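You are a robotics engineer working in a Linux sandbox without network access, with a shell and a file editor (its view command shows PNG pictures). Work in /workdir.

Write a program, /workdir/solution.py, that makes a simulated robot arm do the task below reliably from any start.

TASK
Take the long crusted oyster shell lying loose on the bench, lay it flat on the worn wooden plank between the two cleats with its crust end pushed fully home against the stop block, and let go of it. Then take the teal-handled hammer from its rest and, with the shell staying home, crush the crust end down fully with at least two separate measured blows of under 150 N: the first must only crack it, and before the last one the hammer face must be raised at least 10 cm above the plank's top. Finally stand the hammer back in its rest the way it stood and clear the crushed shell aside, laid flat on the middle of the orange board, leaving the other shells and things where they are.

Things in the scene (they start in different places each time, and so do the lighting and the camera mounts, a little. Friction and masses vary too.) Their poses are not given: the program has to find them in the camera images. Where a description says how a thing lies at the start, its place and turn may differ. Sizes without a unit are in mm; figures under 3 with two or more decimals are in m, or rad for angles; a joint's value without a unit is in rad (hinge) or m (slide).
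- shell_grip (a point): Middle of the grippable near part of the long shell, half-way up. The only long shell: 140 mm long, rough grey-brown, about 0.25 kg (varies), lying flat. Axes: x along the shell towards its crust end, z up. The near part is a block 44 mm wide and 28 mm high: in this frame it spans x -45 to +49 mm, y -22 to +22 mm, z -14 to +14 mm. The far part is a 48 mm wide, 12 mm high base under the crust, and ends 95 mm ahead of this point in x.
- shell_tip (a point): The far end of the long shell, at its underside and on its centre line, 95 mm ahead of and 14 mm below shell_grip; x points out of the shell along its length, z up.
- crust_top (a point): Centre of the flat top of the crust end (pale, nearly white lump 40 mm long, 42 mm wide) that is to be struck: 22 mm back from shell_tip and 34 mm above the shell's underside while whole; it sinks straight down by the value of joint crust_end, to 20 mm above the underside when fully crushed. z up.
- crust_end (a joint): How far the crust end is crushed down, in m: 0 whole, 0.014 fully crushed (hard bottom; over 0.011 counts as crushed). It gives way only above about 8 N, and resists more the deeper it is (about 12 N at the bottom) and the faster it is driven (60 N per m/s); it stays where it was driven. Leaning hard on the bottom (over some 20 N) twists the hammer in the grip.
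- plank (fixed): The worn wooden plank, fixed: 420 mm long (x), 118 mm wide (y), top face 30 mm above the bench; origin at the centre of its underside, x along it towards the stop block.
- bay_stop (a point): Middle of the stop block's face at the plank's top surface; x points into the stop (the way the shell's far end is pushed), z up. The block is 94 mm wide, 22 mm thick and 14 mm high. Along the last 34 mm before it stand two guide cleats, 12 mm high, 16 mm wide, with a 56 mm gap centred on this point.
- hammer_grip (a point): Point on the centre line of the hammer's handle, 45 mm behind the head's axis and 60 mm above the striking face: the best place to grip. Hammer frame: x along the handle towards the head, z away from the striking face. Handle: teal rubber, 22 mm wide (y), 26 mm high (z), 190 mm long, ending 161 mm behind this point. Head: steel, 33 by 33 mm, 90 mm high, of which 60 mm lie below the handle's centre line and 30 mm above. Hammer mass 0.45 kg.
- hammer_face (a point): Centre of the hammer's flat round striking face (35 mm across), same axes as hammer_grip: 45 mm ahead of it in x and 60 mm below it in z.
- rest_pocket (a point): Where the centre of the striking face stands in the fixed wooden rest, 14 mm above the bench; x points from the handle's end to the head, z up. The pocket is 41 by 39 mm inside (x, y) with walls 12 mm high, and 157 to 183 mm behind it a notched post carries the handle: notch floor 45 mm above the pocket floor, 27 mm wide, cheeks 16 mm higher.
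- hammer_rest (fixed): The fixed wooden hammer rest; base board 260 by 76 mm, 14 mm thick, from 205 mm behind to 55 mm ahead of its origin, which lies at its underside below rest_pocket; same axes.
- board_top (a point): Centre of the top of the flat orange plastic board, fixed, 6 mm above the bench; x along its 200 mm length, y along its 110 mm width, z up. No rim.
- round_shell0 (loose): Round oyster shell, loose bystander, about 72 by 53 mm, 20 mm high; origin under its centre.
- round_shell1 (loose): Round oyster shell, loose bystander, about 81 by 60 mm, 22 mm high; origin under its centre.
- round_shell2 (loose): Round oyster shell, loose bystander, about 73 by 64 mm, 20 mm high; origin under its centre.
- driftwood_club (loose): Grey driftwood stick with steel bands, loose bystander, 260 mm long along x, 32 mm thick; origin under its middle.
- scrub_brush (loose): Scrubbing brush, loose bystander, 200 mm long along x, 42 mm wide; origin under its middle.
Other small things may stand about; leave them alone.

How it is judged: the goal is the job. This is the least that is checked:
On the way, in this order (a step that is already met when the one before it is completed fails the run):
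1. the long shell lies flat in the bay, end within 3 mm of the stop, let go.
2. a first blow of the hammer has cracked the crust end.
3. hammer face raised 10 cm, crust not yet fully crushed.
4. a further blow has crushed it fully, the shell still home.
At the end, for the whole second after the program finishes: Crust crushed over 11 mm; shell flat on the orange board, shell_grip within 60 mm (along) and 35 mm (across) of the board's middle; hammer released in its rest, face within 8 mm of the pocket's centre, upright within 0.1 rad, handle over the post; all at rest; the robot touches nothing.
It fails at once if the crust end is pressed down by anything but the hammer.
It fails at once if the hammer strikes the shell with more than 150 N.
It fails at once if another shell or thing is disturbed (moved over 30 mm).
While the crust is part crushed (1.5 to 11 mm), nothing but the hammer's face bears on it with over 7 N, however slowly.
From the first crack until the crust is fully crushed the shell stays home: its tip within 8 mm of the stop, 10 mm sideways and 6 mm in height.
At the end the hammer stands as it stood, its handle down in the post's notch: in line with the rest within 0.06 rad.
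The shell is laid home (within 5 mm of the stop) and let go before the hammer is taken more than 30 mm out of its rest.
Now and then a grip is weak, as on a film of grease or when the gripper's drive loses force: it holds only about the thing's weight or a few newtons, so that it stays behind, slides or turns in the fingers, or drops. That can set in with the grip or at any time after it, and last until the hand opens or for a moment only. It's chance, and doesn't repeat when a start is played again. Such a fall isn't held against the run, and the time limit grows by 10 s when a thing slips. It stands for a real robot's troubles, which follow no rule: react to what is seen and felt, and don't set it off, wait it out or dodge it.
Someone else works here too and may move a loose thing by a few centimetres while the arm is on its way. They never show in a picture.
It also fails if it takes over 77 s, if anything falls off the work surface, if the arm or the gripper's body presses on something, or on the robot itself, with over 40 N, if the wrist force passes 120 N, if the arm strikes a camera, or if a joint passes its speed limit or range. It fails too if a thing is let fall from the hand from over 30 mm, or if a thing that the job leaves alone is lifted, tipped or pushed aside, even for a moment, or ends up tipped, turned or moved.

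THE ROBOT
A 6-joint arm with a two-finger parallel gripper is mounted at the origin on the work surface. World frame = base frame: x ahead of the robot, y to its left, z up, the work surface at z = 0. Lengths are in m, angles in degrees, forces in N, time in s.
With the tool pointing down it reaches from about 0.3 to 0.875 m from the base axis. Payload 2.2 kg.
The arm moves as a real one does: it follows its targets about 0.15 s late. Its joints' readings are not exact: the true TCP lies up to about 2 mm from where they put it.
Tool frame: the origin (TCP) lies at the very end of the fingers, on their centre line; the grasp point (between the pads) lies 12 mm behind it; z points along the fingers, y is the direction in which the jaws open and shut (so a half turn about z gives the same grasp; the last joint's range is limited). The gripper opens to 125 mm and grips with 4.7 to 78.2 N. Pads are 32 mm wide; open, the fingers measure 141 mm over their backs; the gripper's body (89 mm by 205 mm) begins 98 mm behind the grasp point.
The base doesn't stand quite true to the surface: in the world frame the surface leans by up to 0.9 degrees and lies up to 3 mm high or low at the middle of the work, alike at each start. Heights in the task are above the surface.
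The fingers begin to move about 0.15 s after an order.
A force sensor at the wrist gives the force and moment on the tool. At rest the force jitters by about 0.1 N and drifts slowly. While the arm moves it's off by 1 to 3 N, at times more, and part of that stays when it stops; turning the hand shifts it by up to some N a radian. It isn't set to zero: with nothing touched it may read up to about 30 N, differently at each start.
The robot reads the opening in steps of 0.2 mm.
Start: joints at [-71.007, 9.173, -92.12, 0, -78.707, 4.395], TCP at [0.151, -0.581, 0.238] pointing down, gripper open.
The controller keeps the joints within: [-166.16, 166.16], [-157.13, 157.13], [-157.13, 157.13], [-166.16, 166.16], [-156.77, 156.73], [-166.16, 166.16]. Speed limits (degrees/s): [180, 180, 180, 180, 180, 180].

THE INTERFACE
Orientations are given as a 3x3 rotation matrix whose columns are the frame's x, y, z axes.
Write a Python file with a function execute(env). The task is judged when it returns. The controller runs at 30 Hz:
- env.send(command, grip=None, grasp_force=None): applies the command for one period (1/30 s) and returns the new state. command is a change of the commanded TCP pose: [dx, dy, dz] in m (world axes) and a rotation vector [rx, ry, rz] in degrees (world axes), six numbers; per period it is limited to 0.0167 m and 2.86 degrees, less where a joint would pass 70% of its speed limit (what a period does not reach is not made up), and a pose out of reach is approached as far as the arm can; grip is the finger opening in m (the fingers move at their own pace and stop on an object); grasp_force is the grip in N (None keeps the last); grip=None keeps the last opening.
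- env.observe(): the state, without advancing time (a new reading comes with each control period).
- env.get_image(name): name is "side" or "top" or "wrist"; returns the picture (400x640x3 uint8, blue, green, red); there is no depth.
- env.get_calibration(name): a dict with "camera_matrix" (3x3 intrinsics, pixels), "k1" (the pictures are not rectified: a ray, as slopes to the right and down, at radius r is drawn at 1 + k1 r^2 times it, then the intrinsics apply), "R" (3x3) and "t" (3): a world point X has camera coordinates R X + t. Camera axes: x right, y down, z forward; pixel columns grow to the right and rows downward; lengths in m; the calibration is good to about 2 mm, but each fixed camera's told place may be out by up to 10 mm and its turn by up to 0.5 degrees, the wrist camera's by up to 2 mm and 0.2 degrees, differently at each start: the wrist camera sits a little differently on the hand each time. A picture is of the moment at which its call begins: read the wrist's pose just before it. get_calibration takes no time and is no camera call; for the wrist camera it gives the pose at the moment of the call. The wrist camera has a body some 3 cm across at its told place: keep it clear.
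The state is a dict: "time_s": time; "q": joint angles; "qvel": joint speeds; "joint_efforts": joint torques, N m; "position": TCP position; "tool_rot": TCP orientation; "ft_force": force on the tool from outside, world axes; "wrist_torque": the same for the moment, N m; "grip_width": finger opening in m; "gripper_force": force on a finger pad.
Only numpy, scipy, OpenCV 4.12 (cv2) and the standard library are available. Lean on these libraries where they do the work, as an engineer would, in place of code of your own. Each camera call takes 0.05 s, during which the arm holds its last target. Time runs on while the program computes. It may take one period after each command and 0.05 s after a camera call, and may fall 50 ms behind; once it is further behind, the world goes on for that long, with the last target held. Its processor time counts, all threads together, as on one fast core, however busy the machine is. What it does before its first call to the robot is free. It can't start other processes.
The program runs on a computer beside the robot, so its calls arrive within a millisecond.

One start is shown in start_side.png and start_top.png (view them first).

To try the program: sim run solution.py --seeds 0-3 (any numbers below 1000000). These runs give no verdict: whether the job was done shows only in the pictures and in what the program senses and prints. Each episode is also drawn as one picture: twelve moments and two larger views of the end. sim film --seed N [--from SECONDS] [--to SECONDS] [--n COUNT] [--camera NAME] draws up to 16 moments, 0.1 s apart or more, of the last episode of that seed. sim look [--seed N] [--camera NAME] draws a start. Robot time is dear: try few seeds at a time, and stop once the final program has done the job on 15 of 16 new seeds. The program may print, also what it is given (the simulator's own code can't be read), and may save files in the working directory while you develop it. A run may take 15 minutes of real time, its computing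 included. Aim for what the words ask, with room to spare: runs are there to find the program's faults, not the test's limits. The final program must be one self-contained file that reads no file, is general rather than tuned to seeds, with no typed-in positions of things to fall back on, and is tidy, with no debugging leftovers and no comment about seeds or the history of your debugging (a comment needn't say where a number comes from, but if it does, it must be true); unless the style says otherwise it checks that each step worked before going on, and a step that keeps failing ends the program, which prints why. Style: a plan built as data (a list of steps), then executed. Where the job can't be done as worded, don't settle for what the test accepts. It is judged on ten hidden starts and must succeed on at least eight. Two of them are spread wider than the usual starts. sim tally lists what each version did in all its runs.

View /workdir/start_side.png

View /workdir/start_top.png

```bash
cd /workdir; ls -la; sim --help; sim run --help; sim look --help; sim film --help; nproc; python3 -c "import sys,numpy,scipy,cv2;print(sys.version,numpy.__version__,scipy.__version__,cv2.__version__)"
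```

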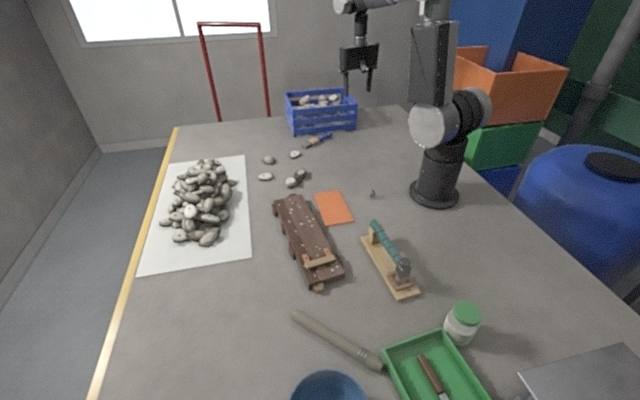

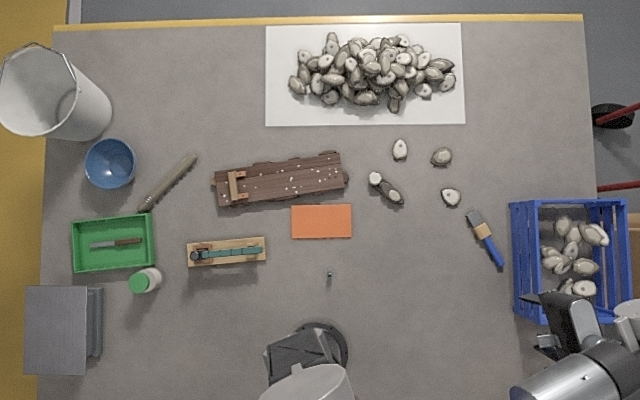

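```text
total 744
drwxr-xr-x  3 agent agent   4096 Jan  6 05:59 .
drwxr-xr-x 23 root  root    4096 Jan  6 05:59 ..
drwxr-xr-x  2 agent agent   4096 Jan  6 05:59 pics
-rw-r--r--  1 agent agent 362665 Jan  1  1970 start_side.png
-rw-r--r--  1 agent agent 383612 Jan  1  1970 start_top.png
usage: sim [-h] {run,look,film,tally} ...

positional arguments:
  {run,look,film,tally}

options:
  -h, --help            show this help message and exit
usage: sim run [-h] [--seeds SEEDS] [--film] program

positional arguments:
  program

options:
  -h, --help     show this help message and exit
  --seeds SEEDS
  --film
usage: sim look [-h] [--seed SEED] [--camera CAMERA]

options:
  -h, --help       show this help message and exit
  --seed SEED
  --camera CAMERA
usage: sim film [-h] [--seed SEED] [--from START] [--to STOP] [--n N]
                [--camera CAMERA]

options:
  -h, --help       show this help message and exit
  --seed SEED
  --from START
  --to STOP
  --n N
  --camera CAMERA
4
3.13.15 (main, Aug  5 2026, 12:25:43) [GCC 15.3.0] 2.3.5 1.16.1 4.12.0
```

```bash
cd /workdir; for s in 0 1 2 3 4 5 6 7; do sim look --seed $s --camera top; done; sim look --seed 0 --camera wrist; ls -la pics; sim tally
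```

```text
picture: /workdir/pics/look_1.png
picture: /workdir/pics/look_2.png
picture: /workdir/pics/look_3.png
picture: /workdir/pics/look_4.png
picture: /workdir/pics/look_5.png
picture: /workdir/pics/look_6.png
picture: /workdir/pics/look_7.png
picture: /workdir/pics/look_8.png
picture: /workdir/pics/look_9.png
total 3376
drwxr-xr-x 2 agent agent   4096 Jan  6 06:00 .
drwxr-xr-x 3 agent agent   4096 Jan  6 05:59 ..
-rw-r--r-- 1 agent agent 383572 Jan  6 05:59 look_1.png
-rw-r--r-- 1 agent agent 384841 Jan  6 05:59 look_2.png
-rw-r--r-- 1 agent agent 388399 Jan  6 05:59 look_3.png
-rw-r--r-- 1 agent agent 382119 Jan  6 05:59 look_4.png
-rw-r--r-- 1 agent agent 383115 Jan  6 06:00 look_5.png
-rw-r--r-- 1 agent agent 391510 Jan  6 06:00 look_6.png
-rw-r--r-- 1 agent agent 383797 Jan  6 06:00 look_7.png
-rw-r--r-- 1 agent agent 382833 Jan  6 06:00 look_8.png
-rw-r--r-- 1 agent agent 352617 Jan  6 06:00 look_9.png
no runs yet
```

```bash
cd /workdir; python3 -c "
import cv2,numpy as np
I=[cv2.imread(f'pics/look_{i}.png') for i in range(1,10)]
print([i.shape for i in I])
cv2.imwrite('m.png',np.vstack([np.hstack(I[i:i+3]) for i in (0,3,6)]))"
```

View /workdir/m.png

```text
[(400, 640, 3), (400, 640, 3), (400, 640, 3), (400, 640, 3), (400, 640, 3), (400, 640, 3), (400, 640, 3), (400, 640, 3), (400, 640, 3)]
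```

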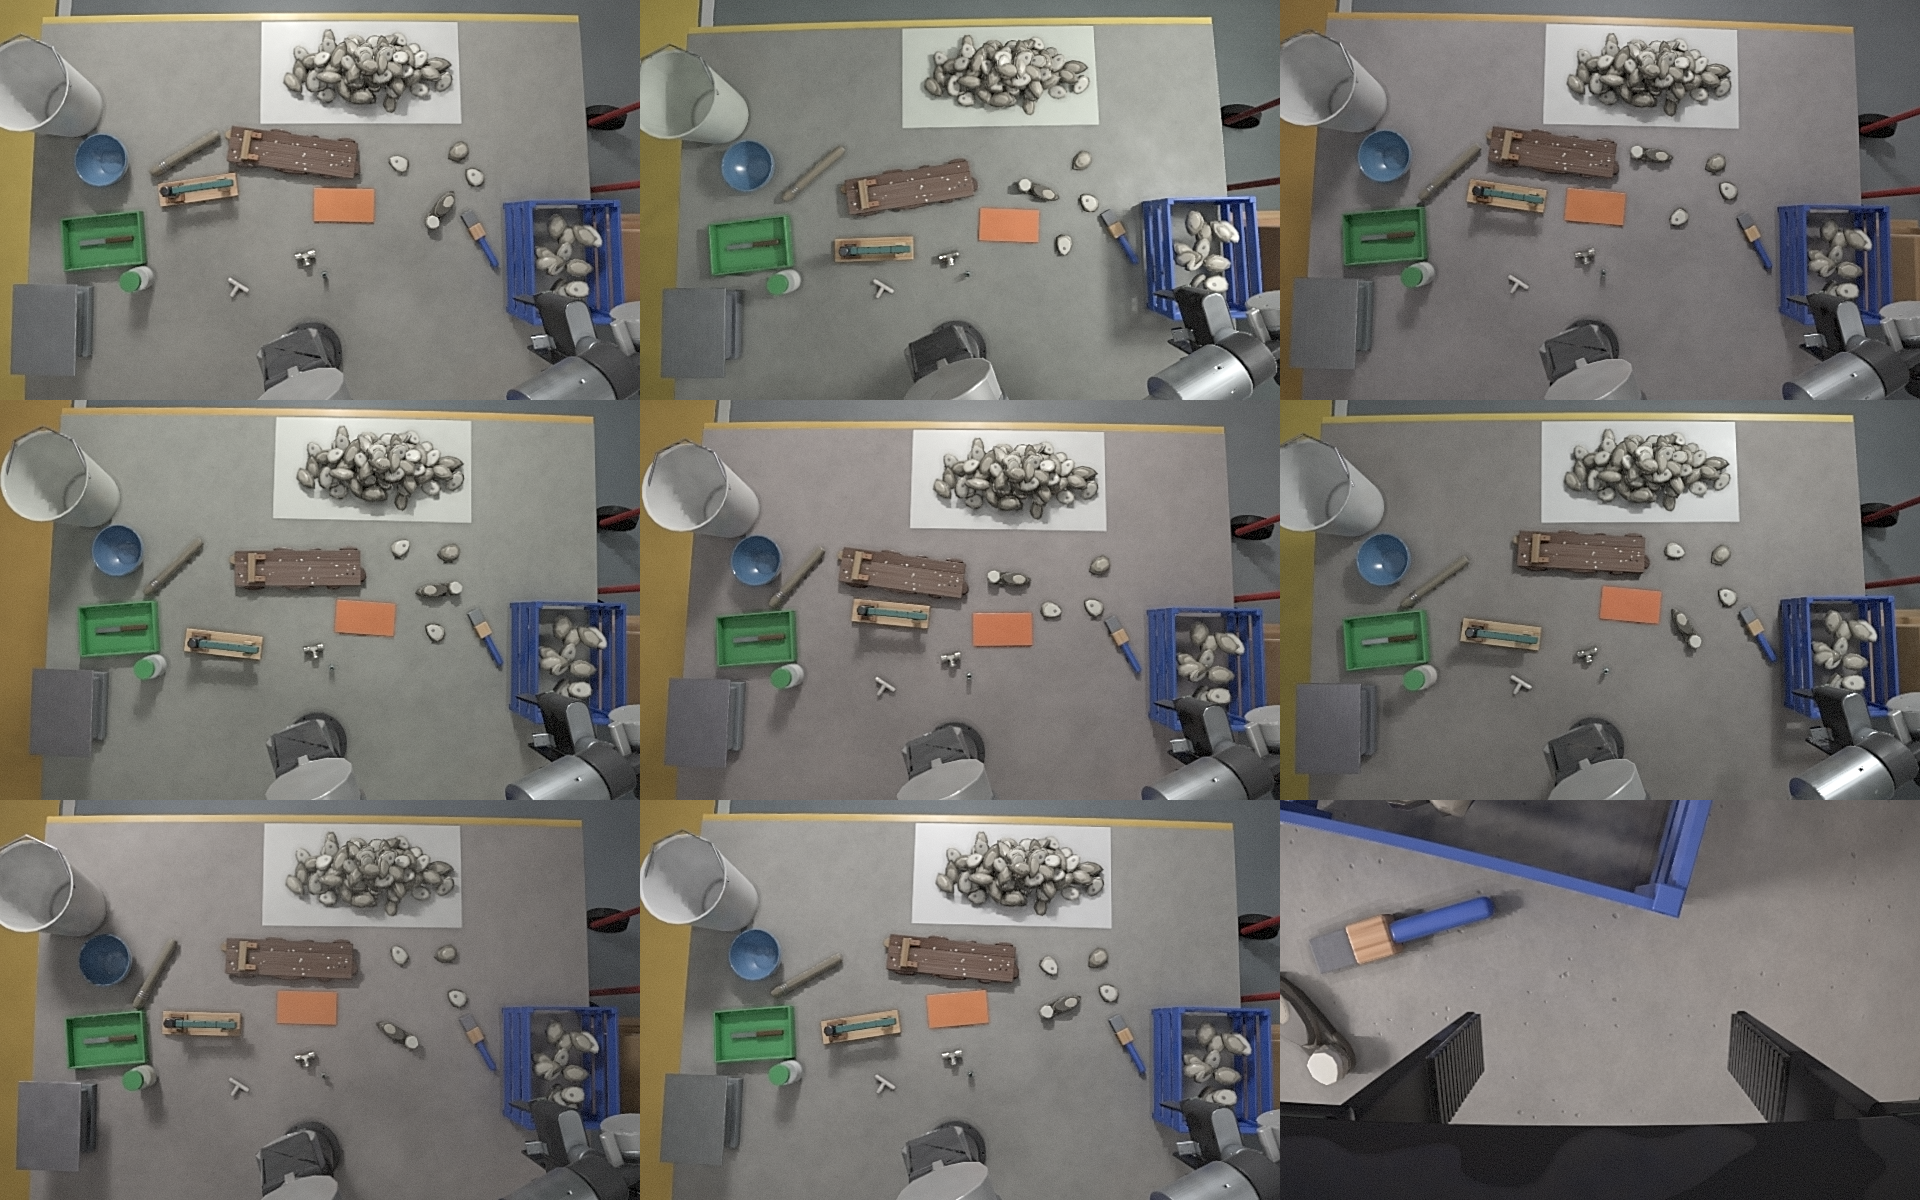

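```bash
cd /workdir; mkdir -p d; cat > probe0.py <<'E'
import pickle,numpy as np,time
def execute(env):
    np.set_printoptions(precision=4,suppress=True)
    s=env.observe();print(s)
    D={}
    for n in('top','side','wrist'):
        c=env.get_calibration(n);D[n]=(c,env.get_image(n))
        R=np.array(c['R']);t=np.array(c['t']);print(n,c,-R.T@t)
    T=np.array(s['tool_rot']);print('cam in tool',T.T@R.T,T.T@(-R.T@t-s['position']))
    pickle.dump(D,open(f'd/p0_{int(time.time()*10)}.pk','wb'))
E
sim run probe0.py --seeds 0; ls d
```

```text
seed 0: ran (1.45 s)
  peaks (forces smoothed over 0.04 s; joint_speed as a share of its limit): {'wrist_N': 0.77, 'joint_speed': 0.0}
  printed:
    {'time_s': 0.0, 'q': array([-70.994 ,   9.5279, -92.6877,   0.1421, -78.6901,   4.392 ]), 'qvel': array([ 0.0266,  0.3485, -0.7204,  0.0922, -0.291 , -0.0393]), 'joint_efforts': array([ -0.5688, -39.8183,  29.8981,  -1.9125,  -0.1365,   0.0063]), 'position': array([ 0.1505, -0.575 ,  0.2294]), 'tool_rot': array([[ 0.2518, -0.9678, -0.0028],
           [-0.9676, -0.2518,  0.0157],
           [-0.0159, -0.0012, -0.9999]]), 'ft_force': array([  3.7797,   7.3101, -12.2474]), 'wrist_torque': array([ 0.2445, -0.0121,  0.0692]), 'gripper_force': 0.0, 'grip_width': 0.12509499999999998}
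    top {'camera_matrix': array([[364.2042,   0.    , 320.8008],
           [  0.    , 364.2042, 196.5863],
           [  0.    ,   0.    ,   1.    ]]), 'k1': -0.030264889794826267, 'R': array([[-0.0102, -0.9999, -0.0012],
           [-0.9968,  0.0103, -0.0791],
           [ 0.0791,  0.0004, -0.9969]]), 't': array([-0.0271,  0.508 ,  1.1729])} [ 0.4133 -0.0327  1.2094]
    side {'camera_matrix': array([[303.6191,   0.    , 316.9826],
           [  0.    , 303.6191, 197.8597],
           [  0.    ,   0.    ,   1.    ]]), 'k1': -0.009721261001823713, 'R': array([[-0.9856,  0.1688,  0.0054],
           [ 0.1003,  0.6107, -0.7855],
           [-0.1359, -0.7736, -0.6189]]), 't': array([0.5002, 0.0205, 1.2275])} [0.6577 0.8527 0.7731]
    wrist {'camera_matrix': array([[425.4348,   0.    , 319.6757],
           [  0.    , 425.4348, 193.4028],
           [  0.    ,   0.    ,   1.    ]]), 'k1': -0.11753786446599572, 'R': array([[-0.9681, -0.2505, -0.0015],
           [-0.2443,  0.9427,  0.227 ],
           [-0.0555,  0.2201, -0.9739]]), 't': array([0.0043, 0.5491, 0.5715])} [ 0.17   -0.6424  0.4319]
    cam in tool [[-0.0013 -0.9774 -0.2114]
     [ 1.     -0.0012 -0.0006]
     [ 0.0003 -0.2114  0.9774]] [ 0.0669 -0.0022 -0.2036]
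1 run
p0_17992152523.pk
```

```bash
cd /workdir; python3 -c "
import cv2,numpy as np
I=[cv2.resize(cv2.imread(f'pics/look_{i}.png')[110:270,140:500],None,fx=2.6,fy=2.6,interpolation=cv2.INTER_CUBIC) for i in range(1,9)]
cv2.imwrite('m.png',np.vstack([np.hstack(I[i:i+2]) for i in (0,2,4,6)]))
import pickle,glob
D=pickle.load(open(glob.glob('d/p0*')[0],'rb'));c=D['top'][0]
def g(u,v,z):
    K=c['camera_matrix'];p=cv2.undistortPoints(np.array([[[u,v]]],float),K,np.array([c['k1'],0,0,0]))[0,0]
    R=c['R'];o=-R.T@c['t'];d=R.T@np.r_[p,1];return o+d*(z-o[2])/d[2]
print(g(432,221,.034),g(446,201,.028),g(250,147,.03),g(355,163,.03),g(168,192,.1),g(232,183,.08),g(344,205,0))
"
```

View /workdir/m.png

```text
[ 0.42378464 -0.39048476  0.034     ] [ 0.48838215 -0.44041666  0.028     ] [0.67292479 0.19899579 0.03      ] [ 0.61600541 -0.14535952  0.03      ] [0.5203102  0.43766349 0.1       ] [0.54837035 0.24489974 0.08      ] [ 0.48038792 -0.10912116  0.        ]
```

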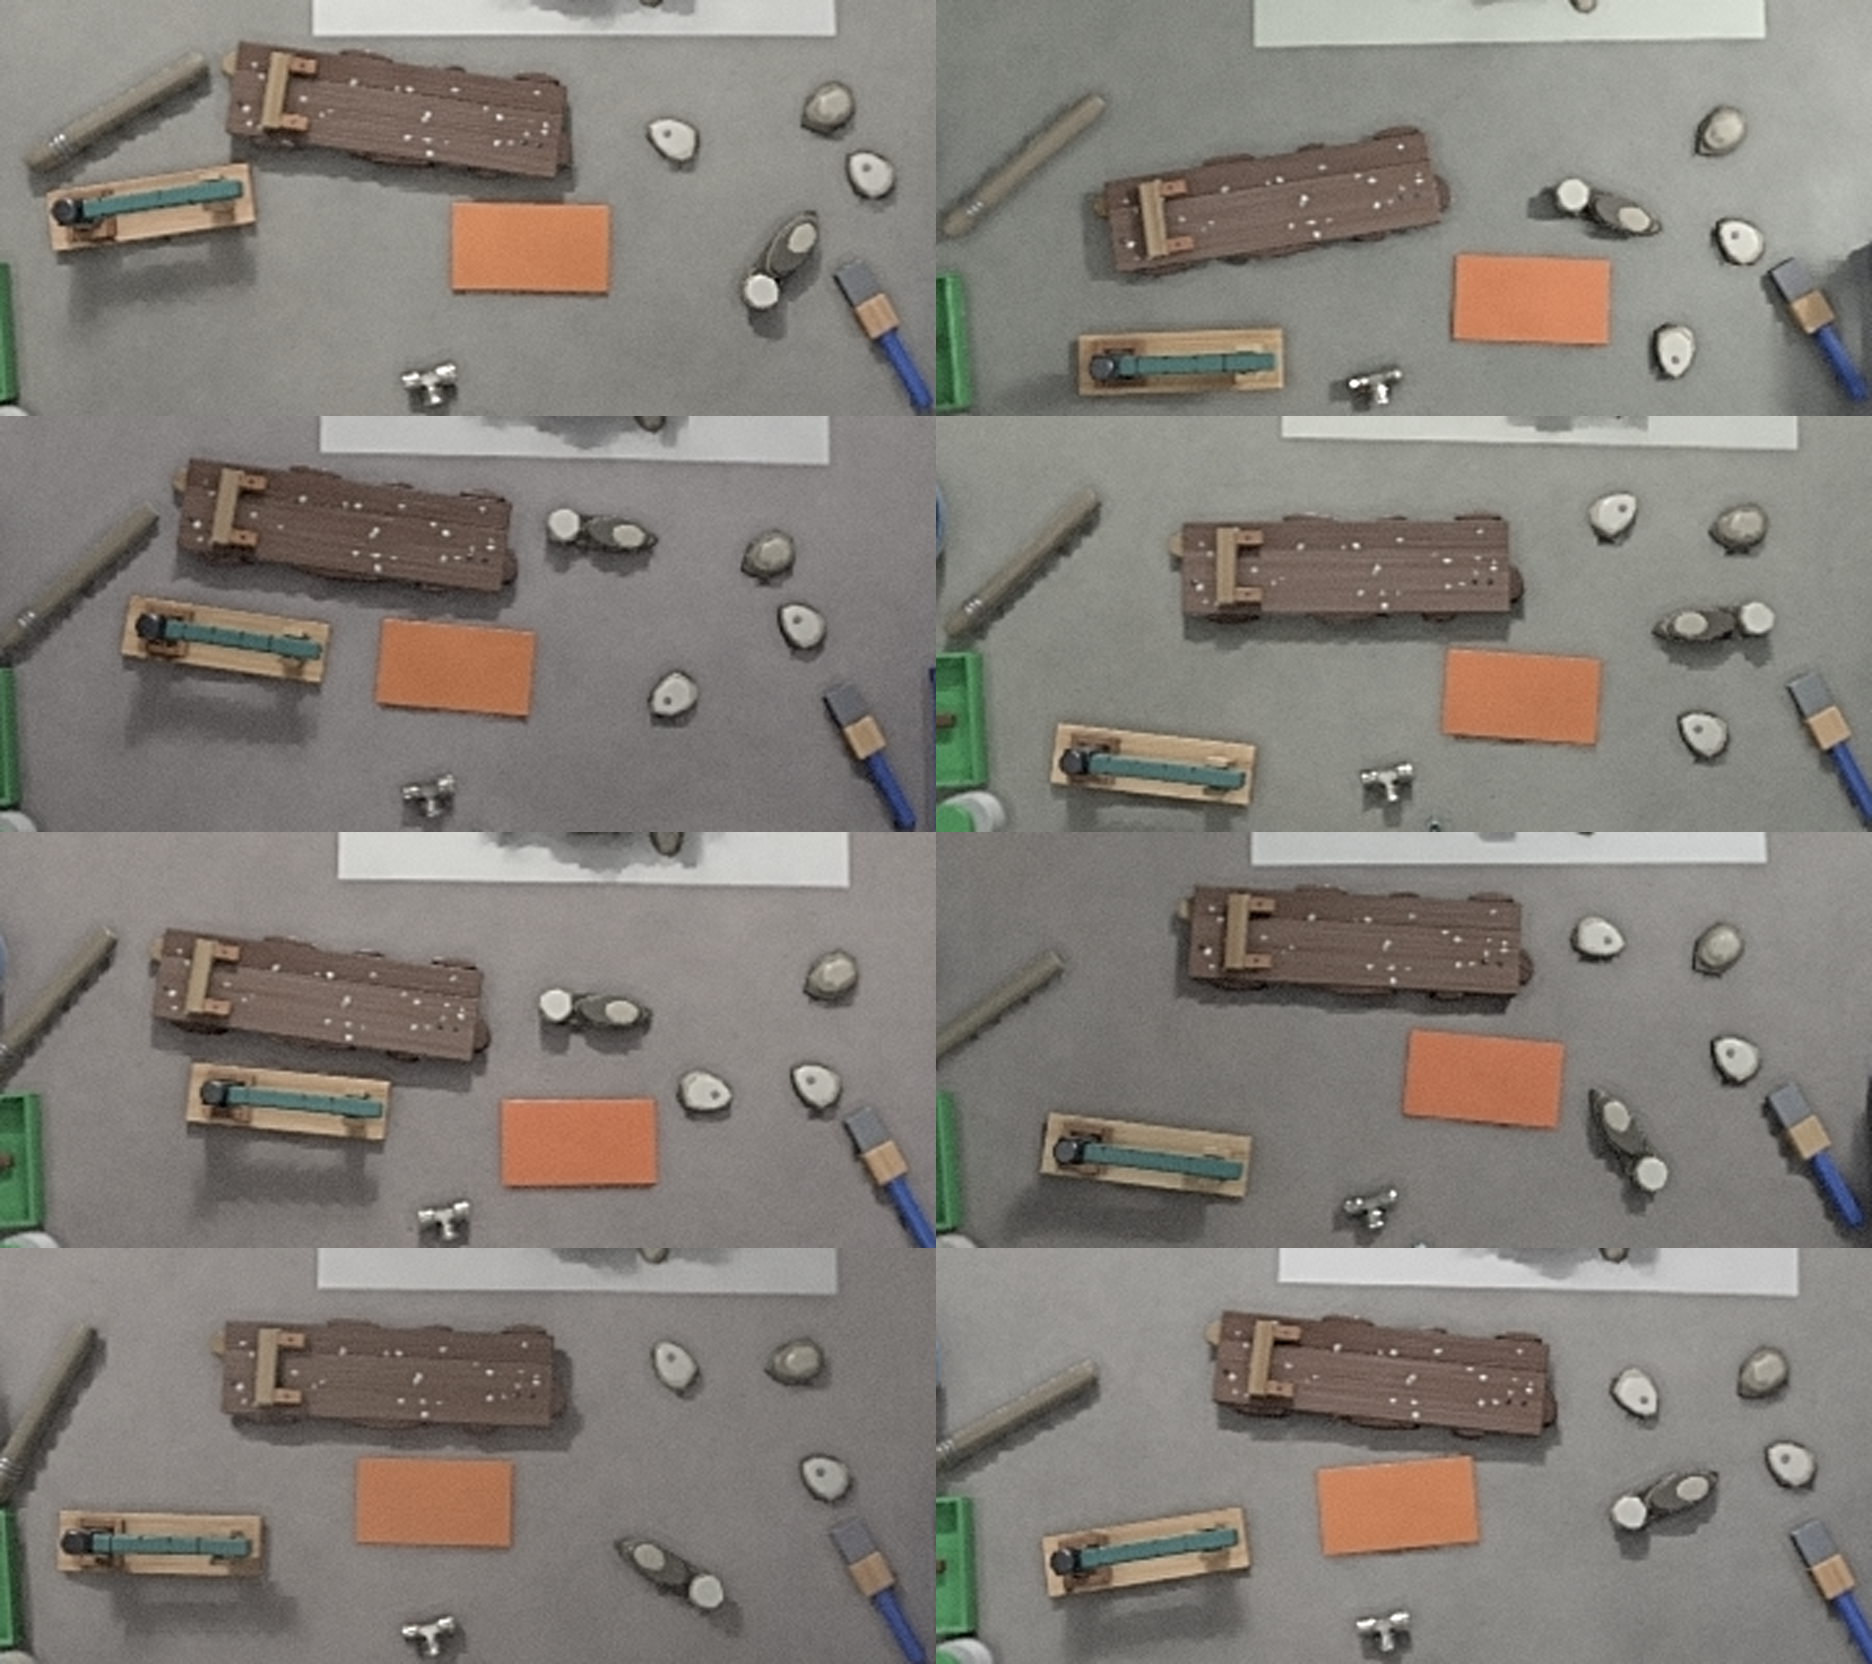

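```bash
cd /workdir; cat > plib.py <<'E'
import pickle,numpy as np,time
from scipy.spatial.transform import Rotation as Ro
def down(y):
    y=np.radians(y);c,s=np.cos(y),np.sin(y);return np.array([[c,s,0],[s,-c,0],[0,0,-1.]])
class A:
    def __init__(s,env):
        s.env=env;s.log=[];s.im={}
        for i in range(10): s.s=env.send([0]*6)
        s.p=np.array(s.s['position']);s.R=np.array(s.s['tool_rot']);s.yaw=np.degrees(np.arctan2(s.R[1,0],s.R[0,0]))
    def step(s,p,R,**k):
        s.s=s.env.send(np.r_[p-s.p,Ro.from_matrix(R@s.R.T).as_rotvec(degrees=True)],**k);s.p=np.array(p);s.R=R
        s.log.append((s.p,s.s))
    def wait(s,n,**k):
        for i in range(n):s.step(s.p,s.R,**k)
    def go(s,p,yaw=None,v=.4,w=12):
        yaw=s.yaw if yaw is None else yaw
        p0=s.p;y0=s.yaw;p=np.array(p);n=int(max(np.linalg.norm(p-p0)/v*1.5,abs(yaw-y0)/80*1.5,.4)*30)+1
        for i in range(1,n+1):
            u=i/n;u=u*u*(3-2*u);s.step(p0+u*(p-p0),down(y0+u*(yaw-y0)))
        s.yaw=yaw;s.wait(w)
    def snap(s,name,cam='wrist'):
        c=s.env.get_calibration(cam);st=s.env.observe();s.im[name]=(c,s.env.get_image(cam),st)
        print(name,round(st['time_s'],2),'err',np.round((st['position']-s.p)*1e3,1),'rot',np.round(Ro.from_matrix(st['tool_rot']@s.R.T).as_rotvec(degrees=True),2),np.round(st['q'],0),np.round(st['ft_force'],1),np.round(st['wrist_torque'],2),st['grip_width'])
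E
cat plib.py - > probe1.py <<'E'
def execute(env):
    a=A(env);a.snap('start')
    a.go([.45,-.41,.2],-38);a.snap('sh200')
    a.go([.47,-.43,.1]);a.snap('sh100')
    a.go([.48,-.435,.05]);a.snap('sh50')
    a.go([.48,-.435,.2])
    a.go([.66,.13,.2],80);a.snap('bay200')
    a.go([.66,.13,.12]);a.snap('bay120')
    a.go([.655,.10,.06]);a.snap('bay60')
    a.go([.655,.10,.2])
    a.go([.528,.36,.22],98);a.snap('h220')
    a.go([.528,.39,.13]);a.snap('h130')
    a.go([.528,.39,.22]);a.wait(20,grip=0);a.snap('closed');a.wait(20,grip=.06)
    for i in range(8):a.step(a.p-[0,0,.2/30],a.R)
    a.wait(20)
    pickle.dump((a.log,a.im),open('d/p1.pk','wb'))
E
sim run probe1.py --seeds 0; python3 -c "
import pickle,cv2,numpy as np
L,I=pickle.load(open('d/p1.pk','rb'));I=[v[1] for k,v in I.items()][1:]
cv2.imwrite('m.png',np.vstack([np.hstack(I[i:i+3]) for i in (0,3,6)]))
for p,s in L[-70:]:print(round(s['time_s'],3),np.round(p[2]*1e3,1),np.round((s['position']-p)*1e3,1),np.round(s['ft_force'],1),round(s['grip_width'],4),s['gripper_force'])
"
```

View /workdir/m.png

```text
seed 0: ran (17.13 s)
  peaks (forces smoothed over 0.04 s; joint_speed as a share of its limit): {'wrist_N': 4.04, 'joint_speed': 0.23}
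  printed:
    start 0.33 err [0. 0. 0.] rot [0. 0. 0.] [-71.  10. -93.   0. -79.   4.] [  3.5   7.4 -12.4] [0.24 0.   0.07] 0.12509499999999998
    sh200 2.08 err [-0.1 -6.   9.2] rot [-0.61 -0.67 -0.07] [-38.  11. -93.  -0. -75.  -0.] [ -0.9   6.8 -12.9] [0.22 0.17 0.06] 0.12509499999999998
    sh100 2.97 err [ 1.2 -5.5  9.9] rot [-0.64 -0.7   0.06] [-39.  19. -94.  -0. -66.  -1.] [ -0.9   7.1 -12.8] [0.24 0.18 0.06] 0.12509499999999998
    sh50 3.85 err [ 0.1 -5.4  8.9] rot [-0.59 -0.64  0.01] [-38.  24. -94.  -0. -61.  -0.] [ -0.8   6.8 -13. ] [0.22 0.16 0.05] 0.12509499999999998
    bay200 7.5 err [ 0.6 -6.1  9.4] rot [ 0.92 -0.23 -0.04] [ 14.  20. -83.   1. -77. -66.] [ -1.6  -5.4 -12.8] [-0.2  -0.04  0.06] 0.12509499999999998
    bay120 8.38 err [ 1.3 -5.7 10. ] rot [ 0.89 -0.26  0.03] [ 14.  23. -87.   1. -69. -66.] [ -2.1  -5.2 -12.8] [-0.2  -0.    0.05] 0.12509499999999998
    bay60 9.27 err [ 1.2 -5.2  9.8] rot [ 0.91 -0.26  0.04] [ 12.  25. -91.   1. -63. -69.] [ -1.4  -5.2 -12.9] [-0.19 -0.03  0.05] 0.12509499999999998
    h220 11.75 err [ 1.2 -6.7  9.1] rot [ 0.91  0.07 -0.07] [ 37.  14. -87.   1. -78. -61.] [  0.3  -6.3 -12.7] [-0.18 -0.12  0.06] 0.12509499999999998
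    h130 12.63 err [ 1.4 -6.  10. ] rot [0.91 0.02 0.01] [ 40.  20. -90.   1. -70. -59.] [ -0.2  -6.  -12.8] [-0.22 -0.09  0.06] 0.12509499999999998
    closed 14.18 err [ 0.8 -5.7  9.2] rot [0.93 0.07 0.01] [ 40.  16. -85.   1. -78. -59.] [  0.2  -6.  -12.8] [-0.19 -0.13  0.06] 0.003152
seed 0 drawn, picture: /workdir/pics/film_2_0.png
1 run
13.483 220.0 [ 0.1 -5.8  8.3] [ -0.2  -5.7 -12.5] 0.1251 0.0
13.517 220.0 [ 0.2 -5.8  8.4] [  0.2  -5.6 -12.5] 0.1251 0.0
13.55 220.0 [ 0.2 -5.8  8.4] [  0.2  -5.9 -12.9] 0.1251 0.0
13.583 220.0 [ 0.1 -5.9  8.4] [  0.1  -6.  -12.9] 0.1251 0.0
13.617 220.0 [ 0.2 -5.8  8.5] [ -0.   -5.8 -13. ] 0.1251 0.0
13.65 220.0 [ 0.3 -5.8  8.7] [  0.1  -5.9 -13. ] 0.1251 0.0
13.683 220.0 [ 0.5 -5.7  8.8] [  0.4  -5.9 -12.8] 0.1239 0.0
13.717 220.0 [ 0.5 -5.8  8.8] [  0.1  -6.  -12.9] 0.119 0.0
13.75 220.0 [ 0.6 -5.8  8.9] [  0.1  -6.1 -12.7] 0.1119 0.0
13.783 220.0 [ 0.6 -5.8  8.9] [  0.2  -5.9 -12.7] 0.1038 0.0
13.817 220.0 [ 0.6 -5.7  9. ] [  0.3  -6.1 -12.9] 0.0952 0.0
13.85 220.0 [ 0.6 -5.7  9. ] [  0.2  -6.  -12.9] 0.0863 0.0
13.883 220.0 [ 0.7 -5.7  9. ] [  0.2  -6.2 -13.1] 0.077 0.0
13.917 220.0 [ 0.7 -5.8  9.1] [  0.1  -6.1 -12.9] 0.068 0.0
13.95 220.0 [ 0.7 -5.7  9.1] [  0.   -6.  -12.8] 0.0589 0.0
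13.983 220.0 [ 0.7 -5.7  9.1] [  0.2  -6.  -12.6] 0.0496 0.0
14.017 220.0 [ 0.7 -5.7  9.1] [  0.2  -6.  -12.6] 0.0404 0.0
14.05 220.0 [ 0.7 -5.7  9.1] [  0.   -5.9 -12.9] 0.0313 0.0
14.083 220.0 [ 0.7 -5.7  9.1] [  0.2  -6.  -12.7] 0.0221 0.0
14.117 220.0 [ 0.7 -5.7  9.1] [  0.3  -6.2 -12.7] 0.0128 0.0
14.15 220.0 [ 0.8 -5.7  9.2] [  0.1  -5.8 -12.8] 0.0063 0.0
14.183 220.0 [ 0.8 -5.7  9.2] [  0.2  -6.  -12.8] 0.0032 0.0
14.267 220.0 [ 0.8 -5.7  9.2] [ -0.   -6.2 -12.7] 0.0006 0.0
14.3 220.0 [ 0.8 -5.7  9.2] [  0.3  -5.9 -12.8] 0.0004 0.0
14.333 220.0 [ 0.8 -5.6  9.2] [  0.2  -6.  -12.8] 0.0004 0.0
14.367 220.0 [ 0.8 -5.6  9.2] [  0.   -5.9 -12.8] 0.0004 0.0
14.4 220.0 [ 0.8 -5.7  9.2] [  0.3  -6.1 -13. ] 0.0016 0.0
14.433 220.0 [ 0.8 -5.6  9.2] [  0.2  -6.2 -13.1] 0.0065 0.0
14.467 220.0 [ 0.8 -5.6  9.2] [  0.2  -6.1 -12.7] 0.0136 0.0
14.5 220.0 [ 0.8 -5.7  9.2] [  0.1  -5.9 -12.8] 0.0217 0.0
14.533 220.0 [ 0.8 -5.7  9.2] [  0.4  -6.  -12.7] 0.0303 0.0
14.567 220.0 [ 0.8 -5.6  9.2] [  0.2  -6.1 -12.6] 0.0394 0.0
14.6 220.0 [ 0.8 -5.7  9.2] [  0.2  -5.8 -12.7] 0.0483 0.0
14.633 220.0 [ 0.8 -5.7  9.2] [  0.2  -6.2 -12.9] 0.0542 0.0
14.667 220.0 [ 0.9 -5.7  9.2] [  0.2  -6.2 -12.8] 0.0571 0.0
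14.7 220.0 [ 0.8 -5.7  9.2] [  0.3  -6.2 -12.7] 0.0585 0.0
14.733 220.0 [ 0.8 -5.8  9.2] [  0.3  -6.  -12.8] 0.0593 0.0
14.767 220.0 [ 0.8 -5.7  9.2] [  0.3  -6.  -12.8] 0.0597 0.0
14.8 220.0 [ 0.8 -5.7  9.2] [  0.1  -6.1 -12.9] 0.0599 0.0
14.833 220.0 [ 0.8 -5.7  9.2] [  0.   -6.1 -12.9] 0.0599 0.0
14.867 220.0 [ 0.9 -5.7  9.2] [  0.1  -5.9 -13. ] 0.0599 0.0
14.9 220.0 [ 0.9 -5.8  9.2] [  0.1  -6.1 -12.8] 0.0599 0.0
14.933 213.3 [ 0.8 -5.7 15.9] [  0.2  -6.  -12.9] 0.0601 0.0
14.967 206.7 [ 0.8 -5.7 22.5] [ -0.1  -6.2 -12.5] 0.0601 0.0
15.0 200.0 [ 1.3 -5.4 28.9] [ -1.   -7.  -11.4] 0.0601 0.0
15.033 193.3 [ 2.5 -4.6 34. ] [ 0.3 -6.2 -9.9] 0.0601 0.0
15.067 186.7 [ 3.4 -3.9 37.2] [ 0.7 -5.1 -8.8] 0.0601 0.0
15.1 180.0 [ 3.3 -3.9 38.3] [ 0.4 -4.3 -9.6] 0.0601 0.0
15.133 173.3 [ 2.6 -4.5 37.9] [ -1.5  -5.2 -12. ] 0.0601 0.0
15.167 166.7 [ 1.7 -5.2 36.9] [ -0.8  -4.7 -12.8] 0.0601 0.0
15.2 166.7 [ 0.9 -5.9 29.4] [  0.3  -6.7 -13.8] 0.0601 0.0
15.233 166.7 [ 0.3 -6.4 22.4] [  1.   -5.4 -15. ] 0.0601 0.0
15.267 166.7 [-0.5 -6.9 16.4] [  0.4  -5.8 -15.4] 0.0601 0.0
15.3 166.7 [-1.2 -7.6 12. ] [ -0.7  -6.4 -16.1] 0.0601 0.0
15.333 166.7 [-1.3 -7.8  9.6] [ -0.8  -6.3 -16. ] 0.0601 0.0
15.367 166.7 [-0.9 -7.4  8.9] [  0.1  -6.7 -14.5] 0.0601 0.0
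15.4 166.7 [-0.  -6.7  9.2] [  0.3  -6.3 -13. ] 0.0601 0.0
15.433 166.7 [ 0.8 -6.   9.9] [  0.6  -5.9 -12.4] 0.0601 0.0
15.467 166.7 [ 1.4 -5.6 10.2] [  0.7  -5.7 -11.9] 0.0601 0.0
15.5 166.7 [ 1.4 -5.6  9.9] [  0.6  -6.1 -12.1] 0.0601 0.0
15.533 166.7 [ 1.1 -5.9  9.3] [ -0.1  -6.4 -13.3] 0.0601 0.0
15.567 166.7 [ 0.9 -6.   9. ] [  0.   -6.5 -13.7] 0.0601 0.0
15.6 166.7 [ 1.  -5.9  9.2] [  0.4  -6.7 -13.1] 0.0601 0.0
15.633 166.7 [ 1.3 -5.6  9.7] [  0.6  -6.2 -12.5] 0.0601 0.0
15.667 166.7 [ 1.6 -5.4  9.9] [  1.   -5.8 -12.6] 0.0601 0.0
15.7 166.7 [ 1.5 -5.5  9.8] [  0.5  -6.  -12.6] 0.0601 0.0
15.733 166.7 [ 1.3 -5.6  9.6] [  0.5  -6.1 -12.9] 0.0601 0.0
15.767 166.7 [ 1.2 -5.5  9.5] [  0.6  -6.1 -12.9] 0.0601 0.0
15.8 166.7 [ 1.1 -5.6  9.4] [  0.3  -5.9 -12.9] 0.0601 0.0
15.833 166.7 [ 1.  -5.5  9.4] [  0.3  -5.9 -12.7] 0.0601 0.0
```

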